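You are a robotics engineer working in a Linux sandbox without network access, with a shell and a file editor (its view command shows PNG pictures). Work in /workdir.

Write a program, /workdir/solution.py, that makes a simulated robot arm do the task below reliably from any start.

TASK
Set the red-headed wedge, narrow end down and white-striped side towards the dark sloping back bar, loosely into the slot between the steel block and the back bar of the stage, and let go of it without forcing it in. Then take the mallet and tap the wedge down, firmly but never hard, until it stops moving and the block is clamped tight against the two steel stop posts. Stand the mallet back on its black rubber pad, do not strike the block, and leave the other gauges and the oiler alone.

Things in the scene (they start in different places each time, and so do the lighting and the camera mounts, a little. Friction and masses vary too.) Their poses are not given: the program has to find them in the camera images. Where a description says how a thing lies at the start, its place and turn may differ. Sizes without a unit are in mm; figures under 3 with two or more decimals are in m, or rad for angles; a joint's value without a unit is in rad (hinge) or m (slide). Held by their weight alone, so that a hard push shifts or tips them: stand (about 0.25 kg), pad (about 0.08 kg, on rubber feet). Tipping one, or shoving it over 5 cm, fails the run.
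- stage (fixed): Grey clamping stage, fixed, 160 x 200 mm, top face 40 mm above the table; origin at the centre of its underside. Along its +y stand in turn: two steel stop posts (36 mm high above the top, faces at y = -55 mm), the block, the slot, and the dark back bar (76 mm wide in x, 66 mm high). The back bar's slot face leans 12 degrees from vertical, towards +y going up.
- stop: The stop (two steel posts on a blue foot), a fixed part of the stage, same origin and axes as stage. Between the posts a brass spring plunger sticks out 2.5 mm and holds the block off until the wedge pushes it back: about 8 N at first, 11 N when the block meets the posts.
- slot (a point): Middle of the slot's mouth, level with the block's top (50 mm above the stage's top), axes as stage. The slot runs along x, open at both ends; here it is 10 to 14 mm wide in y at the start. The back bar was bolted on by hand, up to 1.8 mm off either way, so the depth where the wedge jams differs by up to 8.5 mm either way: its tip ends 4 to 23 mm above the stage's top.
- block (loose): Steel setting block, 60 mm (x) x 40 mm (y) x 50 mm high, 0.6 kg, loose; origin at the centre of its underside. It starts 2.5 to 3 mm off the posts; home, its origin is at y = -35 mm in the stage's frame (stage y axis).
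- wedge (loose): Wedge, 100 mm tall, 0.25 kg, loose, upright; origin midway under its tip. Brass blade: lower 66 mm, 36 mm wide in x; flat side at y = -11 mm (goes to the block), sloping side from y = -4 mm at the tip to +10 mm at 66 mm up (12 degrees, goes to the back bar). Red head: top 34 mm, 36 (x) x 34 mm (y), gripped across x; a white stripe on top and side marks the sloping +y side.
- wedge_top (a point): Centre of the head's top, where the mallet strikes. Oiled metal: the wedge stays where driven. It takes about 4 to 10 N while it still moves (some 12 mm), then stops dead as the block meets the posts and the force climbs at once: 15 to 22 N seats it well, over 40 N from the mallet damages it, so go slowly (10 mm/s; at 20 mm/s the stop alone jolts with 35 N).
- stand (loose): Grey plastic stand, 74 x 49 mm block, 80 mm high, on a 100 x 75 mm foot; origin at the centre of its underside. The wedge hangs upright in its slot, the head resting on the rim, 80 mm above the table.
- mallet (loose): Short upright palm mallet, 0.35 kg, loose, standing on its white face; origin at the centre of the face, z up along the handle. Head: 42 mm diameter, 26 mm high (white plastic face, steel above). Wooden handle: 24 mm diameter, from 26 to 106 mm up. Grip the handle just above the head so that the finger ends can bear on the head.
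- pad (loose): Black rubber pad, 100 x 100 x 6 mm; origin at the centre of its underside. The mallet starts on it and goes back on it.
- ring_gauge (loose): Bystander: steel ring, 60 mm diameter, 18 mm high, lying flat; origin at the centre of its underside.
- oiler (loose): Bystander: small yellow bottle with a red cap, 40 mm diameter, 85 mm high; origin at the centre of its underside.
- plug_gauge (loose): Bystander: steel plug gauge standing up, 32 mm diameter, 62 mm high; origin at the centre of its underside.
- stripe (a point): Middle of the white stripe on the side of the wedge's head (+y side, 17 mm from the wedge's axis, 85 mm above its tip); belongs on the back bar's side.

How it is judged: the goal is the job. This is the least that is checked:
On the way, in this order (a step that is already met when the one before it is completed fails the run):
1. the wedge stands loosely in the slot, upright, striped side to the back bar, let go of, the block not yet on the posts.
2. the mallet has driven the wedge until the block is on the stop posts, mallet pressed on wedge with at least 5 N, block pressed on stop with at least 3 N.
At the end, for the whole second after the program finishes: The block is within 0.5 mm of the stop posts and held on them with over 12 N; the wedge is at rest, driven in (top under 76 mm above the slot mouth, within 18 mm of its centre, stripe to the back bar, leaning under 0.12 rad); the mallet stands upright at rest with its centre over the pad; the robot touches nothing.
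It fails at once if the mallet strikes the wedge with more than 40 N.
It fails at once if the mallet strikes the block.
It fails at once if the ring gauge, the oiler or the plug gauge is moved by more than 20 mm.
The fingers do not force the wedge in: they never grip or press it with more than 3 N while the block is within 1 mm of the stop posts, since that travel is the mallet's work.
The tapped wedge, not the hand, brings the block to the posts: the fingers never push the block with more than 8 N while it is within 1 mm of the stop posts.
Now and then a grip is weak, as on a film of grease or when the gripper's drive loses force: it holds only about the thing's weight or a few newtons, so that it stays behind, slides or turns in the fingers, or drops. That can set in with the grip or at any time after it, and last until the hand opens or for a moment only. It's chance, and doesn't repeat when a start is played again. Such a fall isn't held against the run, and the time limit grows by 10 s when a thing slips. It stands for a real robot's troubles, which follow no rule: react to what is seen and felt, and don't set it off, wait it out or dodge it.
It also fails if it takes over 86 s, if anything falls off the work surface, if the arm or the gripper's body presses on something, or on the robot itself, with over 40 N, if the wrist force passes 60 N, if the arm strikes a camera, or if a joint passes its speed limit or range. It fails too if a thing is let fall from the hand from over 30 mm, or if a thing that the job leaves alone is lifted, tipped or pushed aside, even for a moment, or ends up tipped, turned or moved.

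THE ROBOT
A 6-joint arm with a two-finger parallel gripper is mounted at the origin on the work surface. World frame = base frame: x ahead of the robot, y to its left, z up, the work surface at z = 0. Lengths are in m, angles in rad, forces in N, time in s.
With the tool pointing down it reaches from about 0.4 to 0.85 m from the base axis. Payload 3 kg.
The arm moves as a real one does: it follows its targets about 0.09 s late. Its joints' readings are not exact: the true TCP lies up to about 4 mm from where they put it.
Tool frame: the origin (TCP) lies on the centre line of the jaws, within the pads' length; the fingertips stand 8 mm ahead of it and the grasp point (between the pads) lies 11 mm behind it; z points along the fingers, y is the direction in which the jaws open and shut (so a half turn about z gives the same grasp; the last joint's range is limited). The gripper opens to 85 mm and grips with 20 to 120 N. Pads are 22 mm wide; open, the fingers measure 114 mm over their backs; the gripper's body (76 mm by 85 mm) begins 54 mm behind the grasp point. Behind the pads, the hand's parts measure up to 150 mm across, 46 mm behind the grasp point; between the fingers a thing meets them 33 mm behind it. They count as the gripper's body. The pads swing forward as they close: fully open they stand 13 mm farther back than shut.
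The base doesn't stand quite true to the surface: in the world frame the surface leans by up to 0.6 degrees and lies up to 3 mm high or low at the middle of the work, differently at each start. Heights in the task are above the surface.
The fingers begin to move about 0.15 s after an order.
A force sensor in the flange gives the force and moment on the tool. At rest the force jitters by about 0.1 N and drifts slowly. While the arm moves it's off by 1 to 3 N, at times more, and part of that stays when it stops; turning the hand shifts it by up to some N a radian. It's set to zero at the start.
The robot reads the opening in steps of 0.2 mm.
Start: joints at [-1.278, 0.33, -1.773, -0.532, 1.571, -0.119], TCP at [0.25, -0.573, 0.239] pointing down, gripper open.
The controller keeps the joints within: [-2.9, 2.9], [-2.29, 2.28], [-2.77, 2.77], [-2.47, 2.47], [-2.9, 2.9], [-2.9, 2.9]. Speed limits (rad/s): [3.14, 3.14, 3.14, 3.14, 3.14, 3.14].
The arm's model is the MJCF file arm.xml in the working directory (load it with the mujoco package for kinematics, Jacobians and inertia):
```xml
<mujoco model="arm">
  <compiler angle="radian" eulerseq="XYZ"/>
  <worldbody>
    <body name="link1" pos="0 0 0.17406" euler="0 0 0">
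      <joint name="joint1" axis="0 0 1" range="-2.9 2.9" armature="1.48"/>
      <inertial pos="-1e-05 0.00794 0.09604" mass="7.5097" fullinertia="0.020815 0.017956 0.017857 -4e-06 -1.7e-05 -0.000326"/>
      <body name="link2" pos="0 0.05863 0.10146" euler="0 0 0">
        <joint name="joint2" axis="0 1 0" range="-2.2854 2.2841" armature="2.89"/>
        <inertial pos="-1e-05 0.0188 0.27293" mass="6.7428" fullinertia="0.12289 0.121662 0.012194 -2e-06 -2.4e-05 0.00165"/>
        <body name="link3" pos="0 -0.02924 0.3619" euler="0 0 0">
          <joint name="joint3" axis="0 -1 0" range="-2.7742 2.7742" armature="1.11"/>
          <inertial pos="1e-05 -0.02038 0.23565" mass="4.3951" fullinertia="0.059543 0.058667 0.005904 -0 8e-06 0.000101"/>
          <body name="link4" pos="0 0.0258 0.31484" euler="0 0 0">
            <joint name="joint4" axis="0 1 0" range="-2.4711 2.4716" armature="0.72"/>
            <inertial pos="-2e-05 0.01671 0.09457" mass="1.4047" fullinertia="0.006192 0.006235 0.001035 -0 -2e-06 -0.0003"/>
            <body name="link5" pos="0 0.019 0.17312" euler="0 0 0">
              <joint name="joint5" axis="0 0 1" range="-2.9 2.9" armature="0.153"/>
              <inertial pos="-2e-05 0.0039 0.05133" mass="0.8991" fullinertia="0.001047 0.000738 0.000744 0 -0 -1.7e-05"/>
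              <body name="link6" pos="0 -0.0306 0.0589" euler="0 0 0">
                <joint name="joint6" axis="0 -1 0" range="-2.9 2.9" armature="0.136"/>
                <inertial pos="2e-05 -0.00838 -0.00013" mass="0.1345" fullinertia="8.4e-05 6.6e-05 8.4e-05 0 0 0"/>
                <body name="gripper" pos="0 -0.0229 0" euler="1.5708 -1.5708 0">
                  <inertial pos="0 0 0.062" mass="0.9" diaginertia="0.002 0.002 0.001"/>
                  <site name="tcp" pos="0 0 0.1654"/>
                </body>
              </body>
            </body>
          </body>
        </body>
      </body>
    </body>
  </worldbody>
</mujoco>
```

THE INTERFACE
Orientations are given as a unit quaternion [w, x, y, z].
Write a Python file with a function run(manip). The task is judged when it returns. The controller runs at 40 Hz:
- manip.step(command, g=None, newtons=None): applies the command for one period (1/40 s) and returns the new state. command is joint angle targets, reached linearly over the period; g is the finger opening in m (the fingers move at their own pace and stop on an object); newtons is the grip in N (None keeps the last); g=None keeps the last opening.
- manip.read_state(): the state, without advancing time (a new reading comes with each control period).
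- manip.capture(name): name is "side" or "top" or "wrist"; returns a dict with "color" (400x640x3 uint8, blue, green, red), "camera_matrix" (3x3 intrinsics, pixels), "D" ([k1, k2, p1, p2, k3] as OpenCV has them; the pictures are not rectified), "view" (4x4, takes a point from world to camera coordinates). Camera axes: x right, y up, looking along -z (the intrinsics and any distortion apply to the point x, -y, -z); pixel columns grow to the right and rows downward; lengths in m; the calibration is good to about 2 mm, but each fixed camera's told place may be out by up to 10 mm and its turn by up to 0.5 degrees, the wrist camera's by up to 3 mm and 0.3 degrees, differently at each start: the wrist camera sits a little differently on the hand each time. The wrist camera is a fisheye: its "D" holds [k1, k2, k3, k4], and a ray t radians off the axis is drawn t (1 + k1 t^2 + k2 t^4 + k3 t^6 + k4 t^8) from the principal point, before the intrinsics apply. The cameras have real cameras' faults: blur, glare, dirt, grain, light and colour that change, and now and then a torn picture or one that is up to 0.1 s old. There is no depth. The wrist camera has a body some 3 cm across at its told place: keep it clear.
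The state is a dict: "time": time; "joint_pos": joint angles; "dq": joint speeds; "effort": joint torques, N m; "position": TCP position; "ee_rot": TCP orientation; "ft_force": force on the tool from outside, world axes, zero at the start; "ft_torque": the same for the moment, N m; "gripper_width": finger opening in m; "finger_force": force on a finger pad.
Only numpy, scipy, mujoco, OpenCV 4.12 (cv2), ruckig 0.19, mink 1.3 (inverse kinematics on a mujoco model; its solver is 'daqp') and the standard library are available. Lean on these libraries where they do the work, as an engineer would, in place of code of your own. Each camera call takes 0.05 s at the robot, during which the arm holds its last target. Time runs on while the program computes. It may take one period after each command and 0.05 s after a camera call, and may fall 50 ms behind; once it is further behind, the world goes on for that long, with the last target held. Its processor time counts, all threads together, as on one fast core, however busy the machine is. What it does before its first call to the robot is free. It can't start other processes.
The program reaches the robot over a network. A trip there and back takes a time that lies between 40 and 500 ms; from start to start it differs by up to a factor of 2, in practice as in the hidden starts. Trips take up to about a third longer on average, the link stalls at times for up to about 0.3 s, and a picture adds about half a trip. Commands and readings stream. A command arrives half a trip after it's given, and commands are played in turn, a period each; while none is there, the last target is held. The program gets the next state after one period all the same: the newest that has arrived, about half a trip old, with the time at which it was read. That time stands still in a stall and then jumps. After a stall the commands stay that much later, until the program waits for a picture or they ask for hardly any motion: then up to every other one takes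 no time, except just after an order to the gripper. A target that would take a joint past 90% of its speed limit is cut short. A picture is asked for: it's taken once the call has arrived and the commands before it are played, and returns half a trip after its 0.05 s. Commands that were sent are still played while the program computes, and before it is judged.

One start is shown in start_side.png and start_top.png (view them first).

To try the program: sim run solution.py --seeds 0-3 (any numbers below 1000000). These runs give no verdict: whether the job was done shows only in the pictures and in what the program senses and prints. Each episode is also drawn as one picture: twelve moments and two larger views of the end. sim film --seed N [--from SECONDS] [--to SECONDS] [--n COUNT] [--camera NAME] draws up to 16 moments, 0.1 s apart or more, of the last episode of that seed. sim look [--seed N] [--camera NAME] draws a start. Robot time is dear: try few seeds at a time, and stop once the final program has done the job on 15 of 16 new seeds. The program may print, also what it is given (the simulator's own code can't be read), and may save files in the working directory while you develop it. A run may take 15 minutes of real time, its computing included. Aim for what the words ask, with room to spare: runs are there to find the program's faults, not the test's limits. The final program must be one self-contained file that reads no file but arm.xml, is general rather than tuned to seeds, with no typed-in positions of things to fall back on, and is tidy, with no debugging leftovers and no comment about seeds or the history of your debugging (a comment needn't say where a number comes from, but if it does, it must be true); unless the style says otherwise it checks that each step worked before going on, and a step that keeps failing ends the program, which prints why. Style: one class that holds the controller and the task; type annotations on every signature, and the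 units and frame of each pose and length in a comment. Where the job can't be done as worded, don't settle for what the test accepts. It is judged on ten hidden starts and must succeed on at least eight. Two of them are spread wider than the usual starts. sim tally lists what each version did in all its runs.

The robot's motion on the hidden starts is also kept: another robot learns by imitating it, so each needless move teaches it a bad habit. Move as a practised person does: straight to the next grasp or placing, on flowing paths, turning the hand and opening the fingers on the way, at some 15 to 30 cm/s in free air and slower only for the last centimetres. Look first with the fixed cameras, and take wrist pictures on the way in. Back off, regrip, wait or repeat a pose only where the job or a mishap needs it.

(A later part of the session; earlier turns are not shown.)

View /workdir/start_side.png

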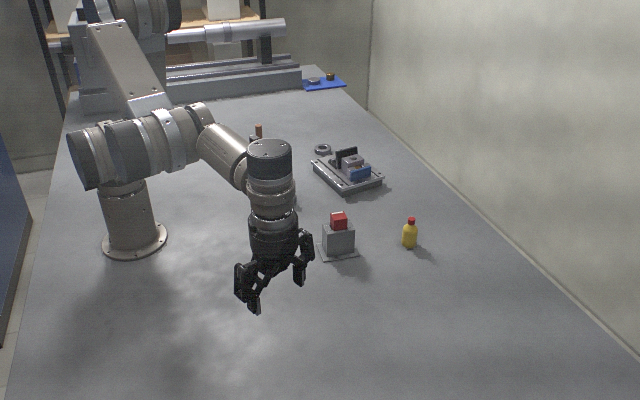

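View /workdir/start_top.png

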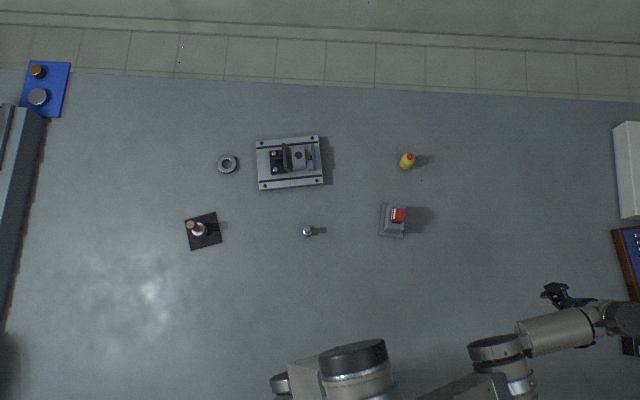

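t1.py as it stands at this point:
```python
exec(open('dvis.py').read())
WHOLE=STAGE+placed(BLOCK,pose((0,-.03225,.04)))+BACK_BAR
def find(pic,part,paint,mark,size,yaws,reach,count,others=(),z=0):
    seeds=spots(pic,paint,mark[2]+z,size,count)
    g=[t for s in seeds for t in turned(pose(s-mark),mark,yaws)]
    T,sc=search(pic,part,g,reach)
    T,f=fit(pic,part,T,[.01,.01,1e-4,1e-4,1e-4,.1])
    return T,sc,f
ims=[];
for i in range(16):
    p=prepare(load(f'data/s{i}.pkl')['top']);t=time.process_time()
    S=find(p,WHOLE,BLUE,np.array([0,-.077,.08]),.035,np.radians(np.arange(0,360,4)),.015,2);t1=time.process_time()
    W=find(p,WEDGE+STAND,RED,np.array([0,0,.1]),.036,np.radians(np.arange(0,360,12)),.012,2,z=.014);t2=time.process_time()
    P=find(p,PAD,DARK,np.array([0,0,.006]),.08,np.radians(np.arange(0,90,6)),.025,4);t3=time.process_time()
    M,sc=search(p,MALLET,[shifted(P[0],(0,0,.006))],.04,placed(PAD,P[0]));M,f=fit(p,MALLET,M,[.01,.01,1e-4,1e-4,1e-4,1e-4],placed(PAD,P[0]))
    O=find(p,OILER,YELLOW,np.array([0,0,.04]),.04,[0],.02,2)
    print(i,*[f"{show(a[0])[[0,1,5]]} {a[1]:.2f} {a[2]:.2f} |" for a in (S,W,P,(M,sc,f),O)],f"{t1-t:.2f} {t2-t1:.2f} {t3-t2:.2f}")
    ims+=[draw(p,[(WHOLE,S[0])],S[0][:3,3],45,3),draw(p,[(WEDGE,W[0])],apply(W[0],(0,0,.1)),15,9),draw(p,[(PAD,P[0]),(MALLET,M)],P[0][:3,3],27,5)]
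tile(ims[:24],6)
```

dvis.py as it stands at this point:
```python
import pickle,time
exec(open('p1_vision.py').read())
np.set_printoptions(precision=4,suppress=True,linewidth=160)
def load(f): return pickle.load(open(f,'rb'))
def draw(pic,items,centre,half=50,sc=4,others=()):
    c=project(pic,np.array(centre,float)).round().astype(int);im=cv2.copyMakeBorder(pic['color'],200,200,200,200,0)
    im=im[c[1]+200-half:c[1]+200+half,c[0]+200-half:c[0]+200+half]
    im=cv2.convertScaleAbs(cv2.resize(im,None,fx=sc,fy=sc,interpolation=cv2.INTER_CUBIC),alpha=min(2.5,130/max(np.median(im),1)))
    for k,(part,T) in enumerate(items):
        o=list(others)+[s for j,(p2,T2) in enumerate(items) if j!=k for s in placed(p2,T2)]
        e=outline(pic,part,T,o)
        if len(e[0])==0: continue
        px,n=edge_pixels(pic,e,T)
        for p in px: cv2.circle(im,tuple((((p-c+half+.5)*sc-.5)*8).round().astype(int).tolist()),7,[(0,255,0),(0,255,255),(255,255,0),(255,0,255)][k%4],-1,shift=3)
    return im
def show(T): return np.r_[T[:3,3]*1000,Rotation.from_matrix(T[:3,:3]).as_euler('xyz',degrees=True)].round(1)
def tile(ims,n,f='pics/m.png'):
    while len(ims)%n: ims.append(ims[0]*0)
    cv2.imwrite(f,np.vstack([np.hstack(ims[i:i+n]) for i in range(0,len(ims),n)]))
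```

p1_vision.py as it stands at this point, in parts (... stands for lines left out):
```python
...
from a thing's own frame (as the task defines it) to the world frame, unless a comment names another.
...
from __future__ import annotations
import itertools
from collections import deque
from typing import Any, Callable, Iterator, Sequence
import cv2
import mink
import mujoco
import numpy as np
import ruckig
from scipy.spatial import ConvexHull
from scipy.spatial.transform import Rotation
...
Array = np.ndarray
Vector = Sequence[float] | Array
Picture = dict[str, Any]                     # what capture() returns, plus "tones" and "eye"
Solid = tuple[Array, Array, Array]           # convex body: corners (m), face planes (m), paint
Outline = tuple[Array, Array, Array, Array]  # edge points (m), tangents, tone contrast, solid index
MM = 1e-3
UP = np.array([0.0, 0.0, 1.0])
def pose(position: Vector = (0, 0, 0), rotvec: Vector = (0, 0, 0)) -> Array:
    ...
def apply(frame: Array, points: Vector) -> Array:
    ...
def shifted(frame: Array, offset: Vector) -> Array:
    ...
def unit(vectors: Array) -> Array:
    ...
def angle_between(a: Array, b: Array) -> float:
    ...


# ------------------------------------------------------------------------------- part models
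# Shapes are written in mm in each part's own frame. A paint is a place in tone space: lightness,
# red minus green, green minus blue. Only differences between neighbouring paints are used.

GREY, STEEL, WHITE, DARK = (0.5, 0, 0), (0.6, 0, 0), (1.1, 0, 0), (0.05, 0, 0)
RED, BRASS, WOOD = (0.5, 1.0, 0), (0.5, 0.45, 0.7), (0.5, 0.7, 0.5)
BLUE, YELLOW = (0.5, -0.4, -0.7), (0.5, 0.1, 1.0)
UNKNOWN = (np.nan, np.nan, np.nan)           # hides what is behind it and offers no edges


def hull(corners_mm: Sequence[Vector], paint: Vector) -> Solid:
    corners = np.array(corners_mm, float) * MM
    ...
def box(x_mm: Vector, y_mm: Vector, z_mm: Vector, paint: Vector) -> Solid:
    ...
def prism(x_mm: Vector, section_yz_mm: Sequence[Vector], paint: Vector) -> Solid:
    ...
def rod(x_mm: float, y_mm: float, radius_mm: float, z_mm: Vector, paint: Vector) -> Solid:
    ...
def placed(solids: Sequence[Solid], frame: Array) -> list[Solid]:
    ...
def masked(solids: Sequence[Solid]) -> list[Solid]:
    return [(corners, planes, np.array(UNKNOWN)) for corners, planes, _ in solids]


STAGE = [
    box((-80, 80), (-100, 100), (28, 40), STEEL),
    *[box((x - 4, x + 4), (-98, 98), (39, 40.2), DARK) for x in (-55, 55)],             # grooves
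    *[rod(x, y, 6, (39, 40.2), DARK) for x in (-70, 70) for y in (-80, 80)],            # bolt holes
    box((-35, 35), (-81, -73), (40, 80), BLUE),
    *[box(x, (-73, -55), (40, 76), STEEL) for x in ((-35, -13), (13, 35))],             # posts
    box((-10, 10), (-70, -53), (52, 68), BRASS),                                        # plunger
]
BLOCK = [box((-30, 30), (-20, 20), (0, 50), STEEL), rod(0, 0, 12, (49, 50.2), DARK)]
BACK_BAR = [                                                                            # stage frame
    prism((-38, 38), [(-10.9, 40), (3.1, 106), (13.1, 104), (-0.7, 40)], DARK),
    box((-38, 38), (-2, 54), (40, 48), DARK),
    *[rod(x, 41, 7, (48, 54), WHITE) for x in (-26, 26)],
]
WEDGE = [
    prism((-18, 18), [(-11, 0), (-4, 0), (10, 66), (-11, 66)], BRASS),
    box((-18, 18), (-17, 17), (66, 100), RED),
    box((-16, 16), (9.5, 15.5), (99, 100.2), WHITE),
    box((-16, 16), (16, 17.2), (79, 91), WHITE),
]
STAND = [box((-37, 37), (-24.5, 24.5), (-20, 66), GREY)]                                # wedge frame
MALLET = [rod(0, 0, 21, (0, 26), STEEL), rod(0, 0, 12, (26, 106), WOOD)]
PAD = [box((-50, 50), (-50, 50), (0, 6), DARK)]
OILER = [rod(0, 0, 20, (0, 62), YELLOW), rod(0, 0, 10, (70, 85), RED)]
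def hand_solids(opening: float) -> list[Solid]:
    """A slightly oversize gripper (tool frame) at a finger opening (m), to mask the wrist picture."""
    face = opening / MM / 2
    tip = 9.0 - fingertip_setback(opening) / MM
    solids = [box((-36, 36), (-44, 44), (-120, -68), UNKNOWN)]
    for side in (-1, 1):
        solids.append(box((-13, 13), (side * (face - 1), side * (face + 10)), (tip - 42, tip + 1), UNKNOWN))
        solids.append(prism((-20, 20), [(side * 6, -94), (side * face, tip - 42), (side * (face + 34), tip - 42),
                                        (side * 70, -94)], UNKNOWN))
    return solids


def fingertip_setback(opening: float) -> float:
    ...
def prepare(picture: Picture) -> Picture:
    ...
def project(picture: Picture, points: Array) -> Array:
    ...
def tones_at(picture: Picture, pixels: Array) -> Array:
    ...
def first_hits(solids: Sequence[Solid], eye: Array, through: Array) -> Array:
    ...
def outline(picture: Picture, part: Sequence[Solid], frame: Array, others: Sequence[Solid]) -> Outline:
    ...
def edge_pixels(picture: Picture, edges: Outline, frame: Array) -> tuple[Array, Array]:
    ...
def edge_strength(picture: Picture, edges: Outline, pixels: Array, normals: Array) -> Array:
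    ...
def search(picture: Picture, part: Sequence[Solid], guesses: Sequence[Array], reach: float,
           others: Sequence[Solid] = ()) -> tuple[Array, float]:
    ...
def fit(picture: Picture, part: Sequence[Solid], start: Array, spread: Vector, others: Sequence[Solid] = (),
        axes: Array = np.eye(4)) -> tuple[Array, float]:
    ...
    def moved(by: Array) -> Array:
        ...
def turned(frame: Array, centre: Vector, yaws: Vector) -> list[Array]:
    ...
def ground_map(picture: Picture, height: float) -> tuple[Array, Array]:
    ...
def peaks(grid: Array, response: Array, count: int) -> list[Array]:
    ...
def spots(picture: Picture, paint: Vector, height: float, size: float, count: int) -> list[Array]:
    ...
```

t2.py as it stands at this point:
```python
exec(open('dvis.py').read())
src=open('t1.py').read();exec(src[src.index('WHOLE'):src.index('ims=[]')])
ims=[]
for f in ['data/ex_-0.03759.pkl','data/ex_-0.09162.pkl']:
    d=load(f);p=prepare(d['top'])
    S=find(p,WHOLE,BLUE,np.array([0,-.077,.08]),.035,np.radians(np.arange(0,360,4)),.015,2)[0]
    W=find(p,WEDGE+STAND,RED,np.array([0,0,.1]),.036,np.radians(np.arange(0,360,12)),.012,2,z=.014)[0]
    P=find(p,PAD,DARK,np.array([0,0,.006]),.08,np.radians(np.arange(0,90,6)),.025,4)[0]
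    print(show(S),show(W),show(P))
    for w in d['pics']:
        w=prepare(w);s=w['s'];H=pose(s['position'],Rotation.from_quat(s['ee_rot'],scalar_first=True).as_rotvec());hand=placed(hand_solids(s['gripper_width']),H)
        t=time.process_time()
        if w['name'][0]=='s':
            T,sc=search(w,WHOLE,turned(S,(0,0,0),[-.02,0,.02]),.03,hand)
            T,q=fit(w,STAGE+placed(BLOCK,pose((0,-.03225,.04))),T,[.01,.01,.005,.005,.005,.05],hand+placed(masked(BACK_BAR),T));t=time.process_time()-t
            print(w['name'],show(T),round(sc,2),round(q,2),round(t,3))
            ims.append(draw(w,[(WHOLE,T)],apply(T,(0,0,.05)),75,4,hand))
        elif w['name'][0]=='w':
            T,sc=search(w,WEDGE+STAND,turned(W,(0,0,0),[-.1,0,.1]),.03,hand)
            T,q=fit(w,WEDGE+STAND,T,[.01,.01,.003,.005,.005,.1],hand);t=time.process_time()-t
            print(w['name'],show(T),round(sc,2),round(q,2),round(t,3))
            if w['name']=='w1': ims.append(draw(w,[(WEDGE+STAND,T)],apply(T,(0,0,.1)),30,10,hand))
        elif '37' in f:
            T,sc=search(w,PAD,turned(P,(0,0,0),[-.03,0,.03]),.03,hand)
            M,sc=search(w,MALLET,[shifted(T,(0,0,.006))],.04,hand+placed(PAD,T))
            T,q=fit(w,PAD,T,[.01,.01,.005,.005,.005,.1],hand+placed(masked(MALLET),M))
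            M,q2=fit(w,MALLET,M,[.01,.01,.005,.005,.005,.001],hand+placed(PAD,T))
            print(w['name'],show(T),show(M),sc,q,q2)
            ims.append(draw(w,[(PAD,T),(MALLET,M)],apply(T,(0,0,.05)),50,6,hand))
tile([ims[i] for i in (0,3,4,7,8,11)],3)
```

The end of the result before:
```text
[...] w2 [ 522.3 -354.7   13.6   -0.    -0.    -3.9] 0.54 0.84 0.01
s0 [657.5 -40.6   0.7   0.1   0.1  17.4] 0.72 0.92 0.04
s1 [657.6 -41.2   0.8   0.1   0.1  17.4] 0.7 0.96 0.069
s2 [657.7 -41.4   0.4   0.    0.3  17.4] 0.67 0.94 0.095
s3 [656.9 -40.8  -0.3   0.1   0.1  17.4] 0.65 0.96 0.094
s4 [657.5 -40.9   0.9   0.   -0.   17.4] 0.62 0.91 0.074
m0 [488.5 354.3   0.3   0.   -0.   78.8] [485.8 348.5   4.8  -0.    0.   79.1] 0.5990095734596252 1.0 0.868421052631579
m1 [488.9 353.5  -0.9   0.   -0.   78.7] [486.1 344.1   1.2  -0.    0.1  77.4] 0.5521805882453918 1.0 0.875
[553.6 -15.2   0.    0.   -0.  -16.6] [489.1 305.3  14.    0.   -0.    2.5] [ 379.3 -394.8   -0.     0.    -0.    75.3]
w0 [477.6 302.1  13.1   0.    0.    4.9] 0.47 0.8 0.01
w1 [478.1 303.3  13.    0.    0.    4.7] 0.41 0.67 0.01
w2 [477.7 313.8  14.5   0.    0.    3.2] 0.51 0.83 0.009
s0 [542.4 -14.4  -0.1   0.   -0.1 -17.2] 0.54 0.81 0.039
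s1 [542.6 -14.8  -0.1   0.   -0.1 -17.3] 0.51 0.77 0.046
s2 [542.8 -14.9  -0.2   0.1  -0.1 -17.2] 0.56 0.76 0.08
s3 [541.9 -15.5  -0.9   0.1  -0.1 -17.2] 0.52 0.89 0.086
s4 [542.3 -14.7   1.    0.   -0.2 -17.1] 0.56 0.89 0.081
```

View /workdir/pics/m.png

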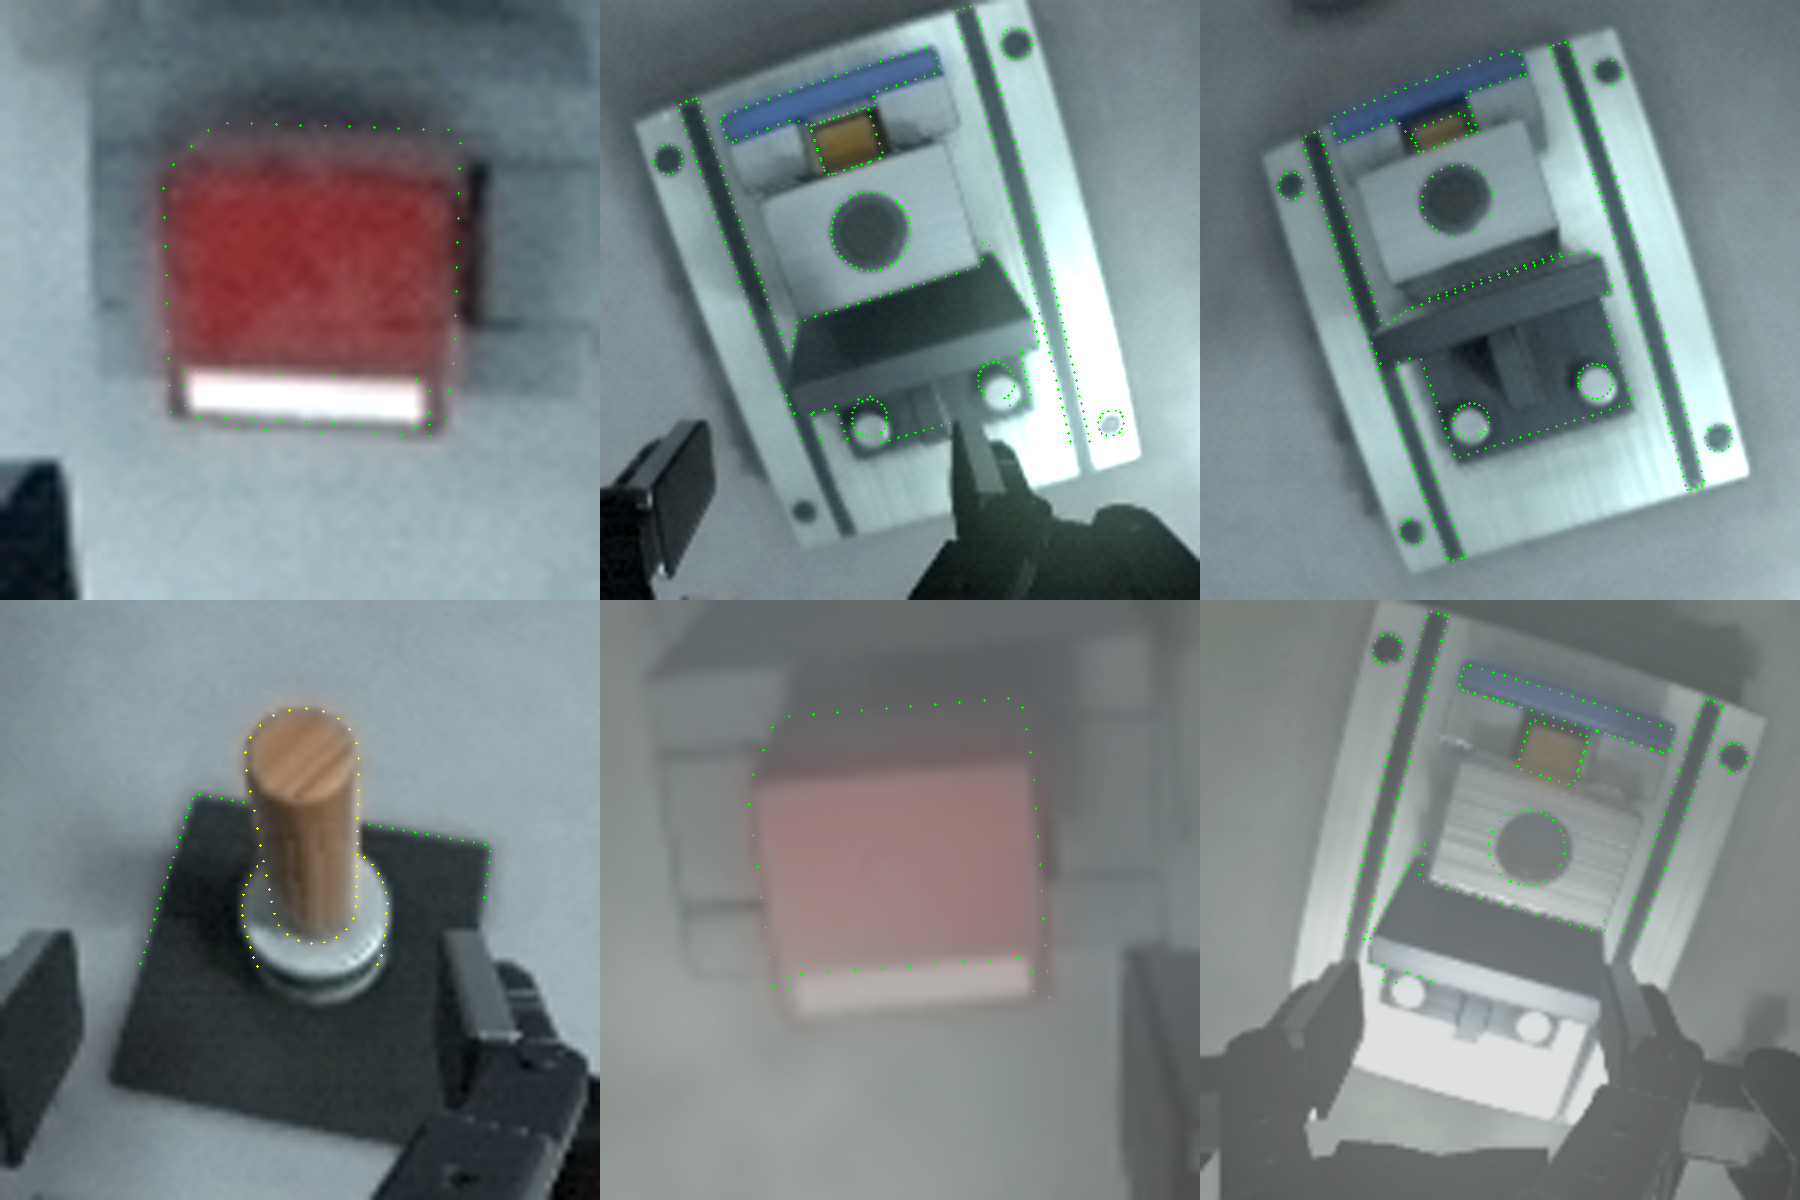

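```bash
cd /workdir; python - <<'E'
s=open('p1_vision.py').read()
a=s.index('    solids = [box((-36, 36)');b=s.index('    return solids\n')
s=s[:a]+'''    solids = [hull([(x, y, z) for z, half in ((-130, 39), (-102, 39), (-78, 21))
                    for x in (-half, half) for y in (-40, 40)], UNKNOWN)]
    for side in (-1, 1):
        solids.append(box((-13, 13), (side * (face - 1), side * (face + 10)), (tip - 40, tip + 1), UNKNOWN))
        solids.append(prism((-20, 20), [(side * 6, -94), (side * 20, -100), (side * face, tip - 42),
                                        (side * (face + 14), tip - 42)], UNKNOWN))
        solids.append(prism((-14, 14), [(side * (face + 5), tip - 36), (side * (face + 34), tip - 46),
                                        (side * (face + 40), -98), (side * 20, -98)], UNKNOWN))
'''+s[b:]
s=s.replace('''RED, BRASS, WOOD = (0.5, 1.0, 0),''','''RED, LIT_RED = (0.4, 0.6, 0), (0.55, 1.1, 0)
BRASS, WOOD =''')
s=s.replace('''STAND = [''','''UPRIGHT_WEDGE = [*WEDGE, box((-18, 18), (-17, 17), (99.9, 100.1), LIT_RED)]
STAND = [''')
open('p1_vision.py','w').write(s)
E
sed -i 's/WEDGE+STAND/UPRIGHT_WEDGE+STAND/g' t1.py t2.py; python t1.py | cut -c1-80;  python t2.py
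cat > t3.py <<'E'
exec(open('dvis.py').read())
from scipy.optimize import least_squares
d=load('data/ex_-0.09162.pkl');w=prepare(d['pics'][2]);s=w['s']
H=pose(s['position'],Rotation.from_quat(s['ee_rot'],scalar_first=True).as_rotvec())
hand=[(c,p,np.array(DARK)) for c,p,_ in hand_solids(.06)]
im=w['color'].copy();im=cv2.resize(im,None,fx=2,fy=2)
for c,_,_ in placed(hand,H):
    P=np.array([a+(b-a)*t for a in c for b in c for t in np.linspace(0,1,5)])
    cv2.polylines(im,[cv2.convexHull((project(w,P)*2).astype(np.int32))],True,(0,255,0))
cv2.imwrite('pics/m2.png',im)
# per-solid offsets
BL=placed(BLOCK,pose((0,-.03225,.04)))
for f,S in [('data/ex_-0.03759.pkl',pose((.6575,-.041,0),(0,0,np.radians(17.4)))),('data/ex_-0.09162.pkl',pose((.5425,-.0148,0),(0,0,np.radians(-17.2))))]:
    V=[]
    for w in load(f)['pics'][3:8]:
        w=prepare(w);s=w['s'];H=pose(s['position'],Rotation.from_quat(s['ee_rot'],scalar_first=True).as_rotvec());hand=placed(hand_solids(s['gripper_width']),H)
        T,q=fit(w,STAGE[:7],S,[.01,.01,.005,.005,.005,.05],hand+placed(masked(BACK_BAR+BL+STAGE[7:]),S));V.append((w,T,hand))
        print(show(T))
    ALL=STAGE+BL+BACK_BAR
    for k,sol in enumerate(ALL):
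        out=[]
        for w,T,hand in V:
            T2,q=fit(w,[sol],T,[.005,.005,1e-5,1e-5,1e-5,1e-5],hand+placed(ALL[:k]+ALL[k+1:],T),T)
            out.append((np.linalg.inv(T)@T2)[:2,3]*1000)
        print(k,(sol[0].mean(0)*1000).round(0),*np.array(out).round(1))
E
python t3.py
```

View /workdir/pics/m2.png

```text
0 [703.1 -89.3 -19.8] 0.75 0.90 | [610.3 227.1 -14.2] 0.73 0.78 | [ 412.6 -228.1
1 [645.7 -26.3  17.9] 0.64 0.85 | [ 510.2 -348.3   -1.8] 0.70 0.91 | [476.2 367.
2 [553.6 -15.2 -16.6] 0.74 0.88 | [488.4 305.1   3.5] 0.75 0.88 | [ 379.3 -394.8
3 [ 570.7 -118.8    3.4] 0.74 0.85 | [ 463.9 -378.5   17.9] 0.63 0.97 | [406.  3
4 [546.3 116.3 -17.1] 0.73 0.92 | [ 396.7 -162.6   -8.7] 0.74 0.88 | [486.9 367.
5 [609.7  30.6  -9.2] 0.66 0.91 | [467.3 288.3  13.3] 0.71 0.87 | [ 547.1 -302.1
6 [ 691.4 -123.2   -4.8] 0.59 0.86 | [526.9 171.1  13.8] 0.76 0.84 | [ 496.3 -28
7 [505.   48.5 -10.8] 0.43 0.86 | [ 357.2 -285.     1.5] 0.70 0.77 | [610.4 268.
8 [574.6 -13.4  11.4] 0.34 0.84 | [ 433.3 -365.5   -1.6] 0.61 0.83 | [455.8 302.
9 [686.9 -61.1  11. ] 0.62 0.81 | [532.7 258.6  13.6] 0.69 0.86 | [ 463.  -250.4
10 [602.7  -8.3 -14.4] 0.59 0.95 | [ 466.3 -259.    21.4] 0.63 0.88 | [475.6 211
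11 [612.2 -37.5 -18.7] 0.22 0.87 | [ 526.4 -336.9   12. ] 0.59 0.86 | [396.1 407
12 [605.8 102.3 -13.2] 0.56 0.92 | [494.9 363.6  -1.6] 0.73 0.78 | [ 451.3 -194.
13 [653.9 103.8  -9.6] 0.62 0.84 | [515.8 344.2  -3.2] 0.66 0.82 | [ 463.4 -181.
14 [653.9  41.7  14.9] 0.66 0.88 | [ 532.1 -226.6   -1. ] 0.63 0.77 | [528.7 288
15 [567.5 -77.6 -18.2] 0.50 0.91 | [ 442.9 -380.6   20.1] 0.63 0.97 | [445.3 399
[645.7 -26.3  -0.    0.    0.   17.9] [ 510.2 -348.3   14.     0.    -0.    -1.8] [476.2 367.2  -0.    0.    0.   79.1]
w0 [ 520.5 -363.1   12.9    0.    -0.    -3.2] 0.58 0.61 0.011
w1 [ 520.9 -362.5   11.8    0.    -0.    -2.4] 0.5 0.65 0.015
w2 [ 521.1 -362.3   10.5   -0.    -0.    -2.7] 0.46 0.71 0.019
s0 [657.5 -40.6   0.7   0.1   0.1  17.4] 0.71 0.93 0.037
s1 [657.6 -41.1   0.8   0.1   0.1  17.4] 0.68 0.96 0.067
s2 [657.7 -41.4   0.5   0.1   0.3  17.4] 0.68 0.95 0.085
s3 [656.9 -40.8  -0.3   0.1   0.1  17.4] 0.65 0.96 0.083
s4 [657.5 -40.9   0.8   0.   -0.   17.4] 0.65 0.91 0.083
m0 [489.1 352.6  -2.6   0.   -0.   78.6] [486.2 343.8   1.2  -0.    0.1  77.4] 0.6104488968849182 1.0 0.8548387096774194
m1 [489.  352.6  -2.2   0.   -0.   78.6] [486.1 344.    1.2  -0.    0.1  79.1] 0.5745714902877808 1.0 0.8769230769230769
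[553.6 -15.2   0.    0.   -0.  -16.6] [488.4 305.1  14.    0.   -0.    3.5] [ 379.3 -394.8   -0.     0.    -0.    75.3]
w0 [477.5 302.3  12.7   0.    0.    6.2] 0.48 0.77 0.01
w1 [478.  303.   11.9  -0.    0.    5.2] 0.41 0.72 0.013
w2 [478.1 303.1  12.1  -0.    0.    5.3] 0.49 0.95 0.017
s0 [542.3 -14.5  -0.2   0.   -0.1 -17.2] 0.54 0.82 0.04
s1 [542.5 -14.8  -0.1   0.   -0.1 -17.3] 0.51 0.78 0.066
s2 [542.6 -14.8  -0.    0.1  -0.1 -17. ] 0.49 0.77 0.072
s3 [541.9 -15.5  -0.9   0.1  -0.1 -17.2] 0.52 0.89 0.084
s4 [542.4 -14.6   1.1   0.1  -0.2 -17.2] 0.55 0.89 0.073
[657.4 -40.4   0.5   0.    0.   17.4]
[657.5 -40.5   0.5   0.    0.   17.4]
[657.5 -40.8   0.2   0.    0.   17.4]
[657.  -41.   -0.2   0.    0.   17.4]
[657.3 -40.3   0.4   0.    0.   17.4]
0 [ 0.  0. 34.] [ 0. -0.] [0. 0.] [ 0. -0.] [0. 0.] [0. 0.]
1 [-55.   0.  40.] [-0.1  1.7] [-0.   2.4] [-0.1  1.3] [-0.1 -1.8] [-0.1  1.5]
2 [55.  0. 40.] [ 0.1 -0.1] [0.1 1.5] [0.1 1.2] [ 0.1 -0.1] [0.  1.7]
3 [-70. -80.  40.] [-0.  -0.1] [ 0.  -0.2] [-0.1 -0.3] [-0.1 -0.4] [-0.3 -0.4]
4 [-70.  80.  40.] [-0.1  0.1] [-0.   0.3] [-0.4  0.7] [-0.1  0.2] [-0.8  0.9]
5 [ 70. -80.  40.] [-0. -0.] [-0.1 -0.2] [-0.1  0. ] [0.  0.2] [-0.2 -0.2]
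6 [70. 80. 40.] [ 0.1 -0. ] [0.1 0. ] [0.1 0.2] [0.3 0.2] [ 0. -0.]
7 [  0. -77.  60.] [-0.1 -1.9] [-0.4 -1.9] [-0.2 -1.2] [-0.8  0.5] [ 0.7 -1.1]
8 [-24. -64.  58.] [ 0. -0.] [0. 0.] [ 0. -0.] [-0.2  1. ] [0. 0.]
9 [ 24. -64.  58.] [0.5 1.1] [-0.4  0.9] [0.3 0.6] [0.4 1.4] [-0.9  0.7]
10 [  0. -62.  60.] [-0.4 -0.4] [-0.4 -1. ] [ 0.3 -1.4] [ 0.7 -1.4] [-1.4 -1.5]
11 [  0. -32.  65.] [ 2.  -0.8] [ 1.8 -0.9] [ 1.8 -0.8] [ 0.  -0.3] [-2.1 -0.8]
12 [  0. -32.  90.] [ 1.  -0.5] [ 1.  -0.6] [ 1.  -0.5] [ 1.  -0.6] [ 0.9 -0.7]
13 [ 0.  1. 72.] [0.4 0.9] [0.3 0.7] [0.5 0.9] [0.7 0.3] [-0.8  0.9]
14 [ 0. 26. 44.] [-0.5  4.7] [-0.5  4.8] [-0.3  5.6] [0.  4.3] [-0.2  4.5]
15 [-26.  41.  51.] [-0.8  3.2] [-0.7  3.7] [-0.5  6.2] [-0.3  2.4] [-1.1  3.4]
16 [26. 41. 51.] [-0.3  3.1] [0.3 3.6] [0.6 4.2] [1.  2.4] [-1.   3.5]
[542.2 -14.7  -0.2   0.   -0.  -17.2]
[542.5 -15.   -0.2   0.   -0.  -17.3]
[542.7 -14.7  -0.1   0.1   0.  -17.1]
[541.9 -15.4  -0.8   0.   -0.  -17.2]
[542.3 -14.4  -0.2   0.1   0.  -17.1]
0 [ 0.  0. 34.] [-0.  0.] [0. 0.] [-0.  0.] [-0.  0.] [ 0. -0.]
1 [-55.   0.  40.] [-0.   2.4] [-0.1  2.3] [-0.1  2. ] [-0.1 -2.2] [-0.2  2.9]
2 [55.  0. 40.] [0.  2.1] [0.1 2.5] [0.  1.2] [0.1 0.7] [0.  1.4]
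3 [-70. -80.  40.] [-0.1 -0.3] [-0.1 -0.2] [-0.1 -0.2] [ 0.1 -0.2] [-0.3 -0.3]
4 [-70.  80.  40.] [-0.  0.] [0. 0.] [-0.  0.] [-0.3  0.6] [ 0. -0.]
5 [ 70. -80.  40.] [ 0.1 -0.3] [-0.1  0.1] [-0.1 -0.3] [-0.1  0.1] [-0.1 -0.3]
6 [70. 80. 40.] [0.9 0.9] [0. 0.] [-0.  0.] [0.3 0.3] [-0.4  0.6]
7 [  0. -77.  60.] [0.2 0.3] [0.4 0.2] [ 0.4 -0.1] [-1.6 -0. ] [ 1.7 -0.8]
8 [-24. -64.  58.] [-0.  0.] [0.2 0.5] [0.5 0.1] [0.4 0.5] [-1.6  0.3]
9 [ 24. -64.  58.] [-0.  0.] [0. 0.] [-0.  0.] [-0.  0.] [0.2 0.5]
10 [  0. -62.  60.] [ 0.2 -0.1] [ 0.5 -0.8] [ 0.7 -1.4] [ 1.3 -1.3] [-0.6 -1. ]
11 [  0. -32.  65.] [-3.2 -0.4] [-3.2 -0.2] [-3.3 -0.8] [-0.1 -0.3] [-1.7 -0.2]
12 [  0. -32.  90.] [-2.5 -0.5] [-2.6 -0.3] [-2.4 -0.5] [-2.4 -0.3] [-2.6 -0.4]
13 [ 0.  1. 72.] [0.3 2.1] [0.1 2.7] [0.2 1.7] [-0.2 -1.1] [0.  1.6]
14 [ 0. 26. 44.] [-0.   4.7] [-0.2  5.3] [-0.1  4.9] [0.2 5.6] [-0.3  5.1]
15 [-26.  41.  51.] [-0.2  3.9] [-0.5  4.6] [-0.4  4.9] [0.2 5.4] [-1.   4.9]
16 [26. 41. 51.] [-0.4  4. ] [-0.2  4.8] [0.2 5. ] [0.9 4.8] [-0.6  5.1]
```

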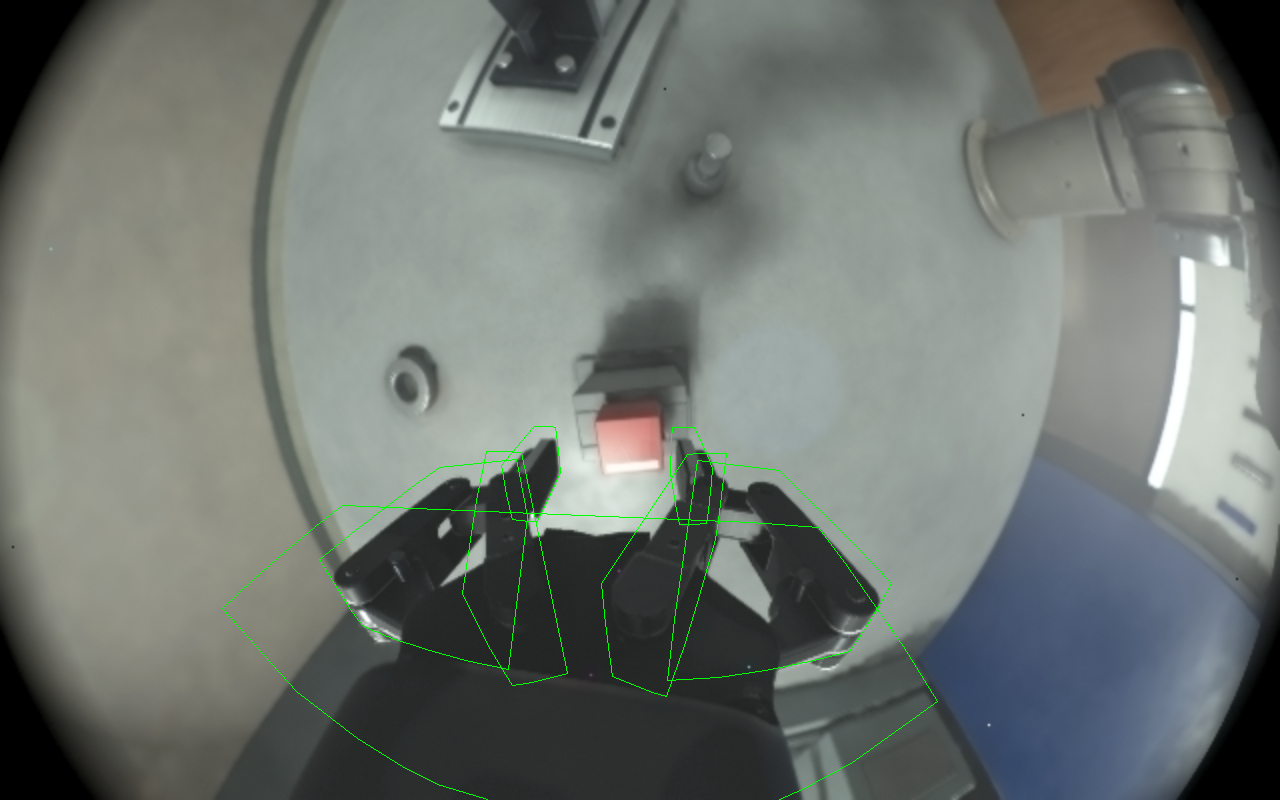

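```bash
cd /workdir; python - <<'E'
s=open('p1_vision.py').read()
s=s.replace("(-98, 98), (39, 40.2)","(-99.5, 99.5), (39, 40.2)").replace("(-81, -73), (40, 80), BLUE","(-81, -73), (40, 76), BLUE")
s=s.replace("(-70, -53), (52, 68), BRASS","(-71, -53), (52, 66), BRASS").replace("(-2, 54), (40, 48)","(-2, 59), (40, 48)").replace("rod(x, 41, 7,","rod(x, 45, 7,")
open('p1_vision.py','w').write(s)
E
cat > p2_task.py <<'E'


# ------------------------------------------------------------------------------------ motion

PERIOD = 0.025
SPEED, ACCELERATION, JERK = 0.28, 0.9, 6.0   # along a path in free air: m/s, m/s^2, m/s^3
TURN_ARM = 0.16                              # m of path that one rad of turning counts for
FACE_DOWN = np.diag([1.0, -1.0, -1.0, 1.0])
JOINT_LIMITS = np.array([2.9, 2.28, 2.77, 2.47, 2.9, 2.9]) - 0.04

HAND_SPHERES = MM * np.array([               # tool frame: x, y, z, radius
    (0, 0, -105, 44), (0, 0, -150, 42), (0, 0, -190, 48), (0, 0, -235, 48), (69, 14, -135, 22),
    *[(0, side * y, z, r) for side in (-1, 1) for y, z, r in ((34, -22, 12), (46, -52, 16), (56, -85, 16))]])


def to_coordinates(tool: Array) -> Array:
    """A tool pose as world position (m), lean from straight down (x, y of a rotation vector) and twist (rad).

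    The twist is counted from the outward direction, so that blending two poses never winds the last joint up.
    """
    axis = np.cross(-UP, tool[:3, 2])
    lean = unit(axis) * angle_between(-UP, tool[:3, 2])
    level = pose(rotvec=-lean) @ tool
    outward = np.arctan2(tool[1, 3], tool[0, 3])
    twist = (np.arctan2(level[1, 0], level[0, 0]) - outward + np.pi) % (2 * np.pi) - np.pi
    return np.array([*tool[:3, 3], *lean[:2], twist + outward])


def to_pose(coordinates: Array) -> Array:
    """The inverse of to_coordinates."""
    return pose(coordinates[:3], (*coordinates[3:5], 0)) @ pose(rotvec=coordinates[5] * UP) @ FACE_DOWN


def path_lengths(path: Array) -> Array:
    """Distance (m, turning included) from the start to each row of tool coordinates."""
    steps = np.diff(path, axis=0) * (1, 1, 1, TURN_ARM, TURN_ARM, TURN_ARM)
    return np.concatenate([[0], np.cumsum(np.linalg.norm(steps, axis=1))])


def rounded(corners: Array, cut: float) -> Array:
    """A path of tool coordinates with each corner cut by a parabola that begins up to `cut` (m) before it."""
    corners = corners[np.concatenate([[True], np.diff(path_lengths(corners)) > 1e-6])]
    legs = np.diff(path_lengths(corners))
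    share = np.linspace(0, 1, 24)[:, None]
    path = [corners[:1]]
    for i in range(1, len(corners) - 1):
        before = corners[i] + (corners[i - 1] - corners[i]) * min(cut / legs[i - 1], 0.5)
        after = corners[i] + (corners[i + 1] - corners[i]) * min(cut / legs[i], 0.5)
        path.append((1 - share) ** 2 * before + 2 * share * (1 - share) * corners[i] + share ** 2 * after)
    return np.vstack([*path, corners[-1:]])


def tool_in(approach: Vector, camera_side: Vector, tcp: Vector) -> Array:
    """Tool pose with z along `approach`, x towards `camera_side` and the TCP at `tcp` (m), in one frame."""
    z = unit(np.array(approach, float))
    y = unit(np.cross(z, camera_side))
    tool = pose(tcp)
    tool[:3, :3] = np.column_stack([np.cross(y, z), y, z])
    return tool


# -------------------------------------------------------------------------------------- task

BLOCK_AT_START = pose((0, -32.25 * MM, 40 * MM))   # stage frame
MOUTH_HEIGHT = 90 * MM                             # stage frame z
WEDGE_TOP = (0, 0, 100 * MM)                       # wedge frame
HEAD_TOP = 26 * MM                                 # mallet frame z
PAD_CORNER = np.array([-11, 0, 7.6]) * MM          # tool frame: the finger end that bears on the mallet's head


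class WedgeTask:
    def __init__(self, manip: Any) -> None:
        self.manip = manip
        self.model = mujoco.MjModel.from_xml_path("arm.xml")
        self.arm = mink.Configuration(self.model)
        self.tcp_task = mink.FrameTask("tcp", "site", position_cost=1.0, orientation_cost=0.3, lm_damping=1e-3)
        self.state = manip.read_state()
        self.joints = np.array(self.state["joint_pos"])
        self.target = self.tool()
        self.forces: deque[Array] = deque([np.array(self.state["ft_force"])], maxlen=8)

    def tool(self) -> Array:
        return pose(self.state["position"], Rotation.from_quat(self.state["ee_rot"], scalar_first=True).as_rotvec())

    def force(self, samples: int) -> Array:
        return np.mean(list(self.forces)[-samples:], axis=0)

    def solve(self, tool: Array, seed: Array, rounds: int) -> Array:
        self.arm.update(seed)
        self.tcp_task.set_target(mink.SE3.from_matrix(tool))
        for _ in range(rounds):
            self.arm.integrate_inplace(mink.solve_ik(self.arm, [self.tcp_task], 1.0, "daqp", damping=1e-6), 1.0)
        return self.arm.q.copy()

    def step(self, target=None, opening=None, newtons=None) -> None:
        if target is not None:
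            self.target, self.joints = target, self.solve(target, self.joints, 2)
        self.state = self.manip.step(self.joints, opening, newtons)
        self.forces.append(np.array(self.state["ft_force"]))

    def wait(self, done, limit) -> bool:
        for _ in range(round(limit / PERIOD)):
            if done():
                return True
            self.step()
        return done()

    def settle(self):
        self.wait(lambda: np.linalg.norm(self.state["position"] - self.target[:3, 3]) < 1.5 * MM and np.abs(self.state["dq"]).max() < 0.03, 1.5)

    def move(self, *tools, speed=SPEED, end_speed=0.0, cut=0.06, stop=lambda: False) -> bool:
        path = rounded(np.array([to_coordinates(tool) for tool in (self.target, *tools)]), cut)
        lengths = path_lengths(path)
        timer, goal, now = ruckig.Ruckig(1, PERIOD), ruckig.InputParameter(1), ruckig.OutputParameter(1)
        goal.current_position, goal.target_position, goal.target_velocity = [0.0], [lengths[-1]], [end_speed]
        goal.max_velocity, goal.max_acceleration, goal.max_jerk = [speed], [ACCELERATION], [JERK]
        result, stopped = ruckig.Result.Working, False
        while result == ruckig.Result.Working:
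            result = timer.update(goal, now)
            now.pass_to_input(goal)
            self.step(to_pose(np.array([np.interp(now.new_position[0], lengths, column) for column in path.T])))
        return not stopped

    def look(self, camera):
        self.settle()
        picture = prepare(self.manip.capture(camera))
        self.state = self.manip.read_state()
        picture["tool"] = self.tool()
        picture["hand"] = placed(hand_solids(self.state["gripper_width"]), self.tool())
        return picture

    def find(self, pic,part,paint,mark,size,yaws,reach,count,z=0):
        g=[t for s in spots(pic,paint,mark[2]+z,size,count) for t in turned(pose(s-mark),mark,yaws)]
        T,sc=search(pic,part,g,reach)
        return fit(pic,part,T,[.01,.01,1e-4,1e-4,1e-4,.1])[0]

    def run(self):
        sh=lambda T: np.r_[T[:3,3]*1000,Rotation.from_matrix(T[:3,:3]).as_euler('xyz',degrees=True)].round(1)
        np.set_printoptions(suppress=True)
        mark=getattr(self.manip,'mark',print)
        inv=np.linalg.inv
        p=self.look('top')
        WHOLE=STAGE+placed(BLOCK,BLOCK_AT_START)+BACK_BAR
        S=self.find(p,WHOLE,BLUE,np.array([0,-.077,.08]),.025,np.radians(np.arange(0,360,4)),.02,2)
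        W=self.find(p,UPRIGHT_WEDGE+STAND,RED,np.array([0,0,.1]),.036,np.radians(np.arange(0,360,12)),.012,2,z=.014)
        P=self.find(p,PAD,DARK,np.array([0,0,.006]),.08,np.radians(np.arange(0,90,6)),.025,4)
        M,sc=search(p,MALLET,[shifted(P,(0,0,.006))],.04,placed(PAD,P))
        G=tool_in((0,0,-1),(0,-1,0),(0,0,.08))
        self.step(opening=.06)
        self.move(shifted(W@G,(0,0,.06)))
        w=self.look('wrist');hand=w['hand']
        T,sc=search(w,UPRIGHT_WEDGE+STAND,turned(W,(0,0,0),[-.15,0,.15]),.03,hand)
        T,q=fit(w,UPRIGHT_WEDGE+STAND,T,[.01,.01,.002,.005,.005,.1],hand);print('wedge',sh(T),q)
        d=(T-W)[:3,3]*(1,1,0);W=T;S,P,M=[shifted(x,d) for x in (S,P,M)]
        self.move(shifted(W@G,(0,0,.03)),W@G,speed=.15);mark('close')
        self.step(opening=0,newtons=40);self.wait(lambda:False,.7);mark('lift')
        hover=S@pose((0,.001,.136))@G
        self.move(shifted(W@G,(0,0,.135)),hover,cut=.07)
        w=self.look('wrist');hand=w['hand'];H=w['tool']
        Wd,q=fit(w,UPRIGHT_WEDGE,H@inv(G),[.003,.003,.003,.005,.05,.005],hand+placed(masked(BACK_BAR),S),H);print('in hand',sh(G@inv(H)@Wd),q)
        oth=hand+placed(masked(WEDGE),Wd)
        T,sc=search(w,WHOLE,turned(S,(0,0,0),[-.02,0,.02]),.02,oth)
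        S,q=fit(w,STAGE,T,[.01,.01,.005,.005,.005,.05],oth+placed(masked(BACK_BAR+placed(BLOCK,BLOCK_AT_START)),T));print('stage',sh(S),q)
        B,q=fit(w,BLOCK,S@BLOCK_AT_START,[.004,.002,1e-4,1e-4,1e-4,.01],oth+placed(STAGE+BACK_BAR,S),S);print('block',sh(inv(S)@B),q)
        G2=inv(Wd)@H
        y=(inv(S)@B)[1,3]+.031
        at=lambda gap,z:S@pose((0,y+gap,z))@G2
        f0=self.force(5);mark('insert')
        self.move(at(.003,.115),at(.003,.094),speed=.1,end_speed=.012);mark('creep')
        z=.094
        while z>.05:
            z-=.012*PERIOD
            self.step(at(np.interp(z,[.078,.086],[.0003,.003]),z))
            if (self.force(2)-f0)[2]>3.5: break
        mark('seated');print('z',z)
        self.wait(lambda:False,.4);mark('open')
        self.step(opening=.06);self.wait(lambda:False,.5)
        Wd=self.tool()@inv(G2);print('expect',sh(inv(S)@Wd))
        self.move(shifted(self.target,(0,0,.055)))
        w=self.look('wrist');hand=w['hand']
        Wd,q=fit(w,UPRIGHT_WEDGE,Wd,[.003,.003,.003,.03,.03,.03],hand+placed(WHOLE,S));print('set',sh(inv(S)@Wd),q)
        a=np.array([0,-np.sign(M[1,3]),0]);c=np.sqrt(.5)
        K=tool_in(a-UP,a+UP,(0,0,0));K[:3,3]=(HEAD_TOP)*UP-K[:3,:3]@PAD_CORNER
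        M=pose(M[:3,3])
        self.step(opening=.055)
        look=shifted(M@K,-.04*a+.085*UP)
        self.move(shifted(look,(0,0,.08)),look,cut=.1)
        w=self.look('wrist');hand=w['hand']
        T,sc=search(w,PAD,turned(P,(0,0,0),[-.03,0,.03]),.02,hand+placed(masked(MALLET),M))
        M,sc=search(w,MALLET,[pose(T[:3,3]+(0,0,.006))],.04,hand+placed(PAD,T))
        P,q=fit(w,PAD,T,[.01,.01,.005,.005,.005,.1],hand+placed(masked(MALLET),M))
        M[2,3]=P[2,3]+.006
        M,q2=fit(w,MALLET,M,[.01,.01,.001,.003,.003,.001],hand+placed(PAD,P));print('mallet',sh(P),q,sh(M),q2)
        f0=self.force(5)
        self.step(opening=.034)
        self.move(shifted(M@K,(0,0,.04)),shifted(M@K,(0,0,.008)),speed=.15,end_speed=.012);mark('touch')
        z=.008
        while z>-.008:
            z-=.012*PERIOD;self.step(shifted(M@K,(0,0,z)))
            if (self.force(2)-f0)[2]>3.5: break
        mark('touched');dz=(self.tool()-M@K)[2,3];print('touch',z,dz)
        M=shifted(M,(0,0,dz))
        self.step(shifted(M@K,(0,0,.001)),0,80);self.wait(lambda:False,.7);mark('lift')
        K=shifted(K,(0,0,.001))
        top=pose(apply(Wd,WEDGE_TOP))
        hover=shifted(top@K,(0,0,.035))
        up=M@K;up[2,3]=hover[2,3]+.01
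        self.move(up,hover,cut=.08)
        w=self.look('wrist');hand=w['hand'];H=w['tool']
        Md,q=fit(w,MALLET,H@inv(K),[.003,.003,.003,.005,.05,.005],hand,H);print('in hand',sh(K@inv(H)@Md),q)
        f0=self.force(5)
        self.move(shifted(top@K,(0,0,.008)),speed=.1,end_speed=.01);mark('drive')
        z=.008
        while z>-.022:
            z-=(.01 if z>-.004 else .005)*PERIOD;self.step(shifted(top@K,(0,0,z)))
            if (self.force(1)-f0)[2]>14: break
        mark('driven');print('z',z);self.wait(lambda:False,1);mark('back')
        self.move(shifted(hover,(0,0,.01)),up,shifted(M@K,(0,0,.006)),end_speed=.015,cut=.06);mark('put')
        z=.006;f0=self.force(1)
        while z>-.005:
            z-=.015*PERIOD;self.step(shifted(M@K,(0,0,z)))
            if (self.force(2)-f0)[2]>4: break
        mark('open')
        self.step(opening=.055);self.wait(lambda:False,.5)
        self.move(look);self.look('wrist')


def run(manip: Any) -> None:
    WedgeTask(manip).run()
E
cat > harness.py <<'E'


import pickle as _pk
_run=run
class _Spy:
    def __init__(s,m): s.m=m;s.log=[];s.pics=[];s.marks=[]
    def step(s,q,g=None,n=None):
        st=s.m.step(q,g,n);s.log.append((np.array(q),g,st));return st
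    def read_state(s): return s.m.read_state()
    def capture(s,n):
        p=s.m.capture(n);s.pics.append({**p,'name':n,'s':s.m.read_state(),'i':len(s.log)});return p
    def mark(s,n): s.marks.append((n,len(s.log)))
def run(manip):
    s=_Spy(manip)
    import functools
    for n in [k for k in vars(WedgeTask) if k in globals().get('_TRACE',())]:
        def wrap(f,n):
            def g(*a,**k):
                s.mark(n);r=f(*a,**k);s.mark('/'+n);return r
            return g
        if not hasattr(WedgeTask,'_o'+n): setattr(WedgeTask,'_o'+n,getattr(WedgeTask,n))
        setattr(WedgeTask,n,wrap(getattr(WedgeTask,'_o'+n),n))
    try: _run(s)
    finally:
        k=f"{s.pics[0]['view'][0,0]:.5f}";print('KEY',k)
        _pk.dump(dict(log=s.log,pics=s.pics,marks=s.marks),open(f'data/r_{k}.pkl','wb'))
E
cat > go.sh <<'E'
#!/bin/bash
cat p1_vision.py p2_task.py harness.py $2 > dev.py
sim run dev.py --seeds $1 > last.txt 2>&1; cat last.txt | grep -v KEY
python - <<'P'
import re,os
t=open('last.txt').read()
for m in re.finditer(r'seed (\d+):(?:(?!seed \d+:).)*?KEY (\S+)',t,re.S):
    os.rename(f'data/r_{m[2]}.pkl',f'data/r{m[1]}.pkl')
P
E
chmod +x go.sh; ./go.sh 1
```

```text
seed 1: ran (31.03 s, 0.28 s of it while the program computed)
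  peaks (forces smoothed over 0.04 s; joint_speed as a share of its limit): {'wrist_N': 47.07, 'joint_speed': 0.34}
  printed:
    wedge [ 520.7 -363.8   13.     0.    -0.    -2.8] 0.5747126436781609
    in hand [ 2.3  1.5 -2.5 -0.1 -0.  -0. ] 0.5636363636363636
    stage [657.2 -39.3   0.1   0.    0.   17.2] 0.8898678414096917
    block [  1.  -33.5  40.    0.   -0.    0. ] 1.0
    z 0.06100000000000055
    expect [ 0.6 -2.2 61.6  0.  -0.1  0. ]
    set [ 0.3 -2.1 61.2 -0.3 -0.1 -0.2] 0.7228915662650602
    mallet [489.2 352.6  -2.8   0.   -0.   78.8] 1.0 [486.  346.2   3.1  -0.    0.   -0. ] 0.8552631578947368
    touch -9.99999999999981e-05 0.001729704848305938
    in hand [ 2.2 -0.8 -1.8  0.8  0.   0. ] 0.7692307692307693
    z -0.011625000000000014
seed 1 drawn, picture: /workdir/pics/film_20_1.png
1 run
```

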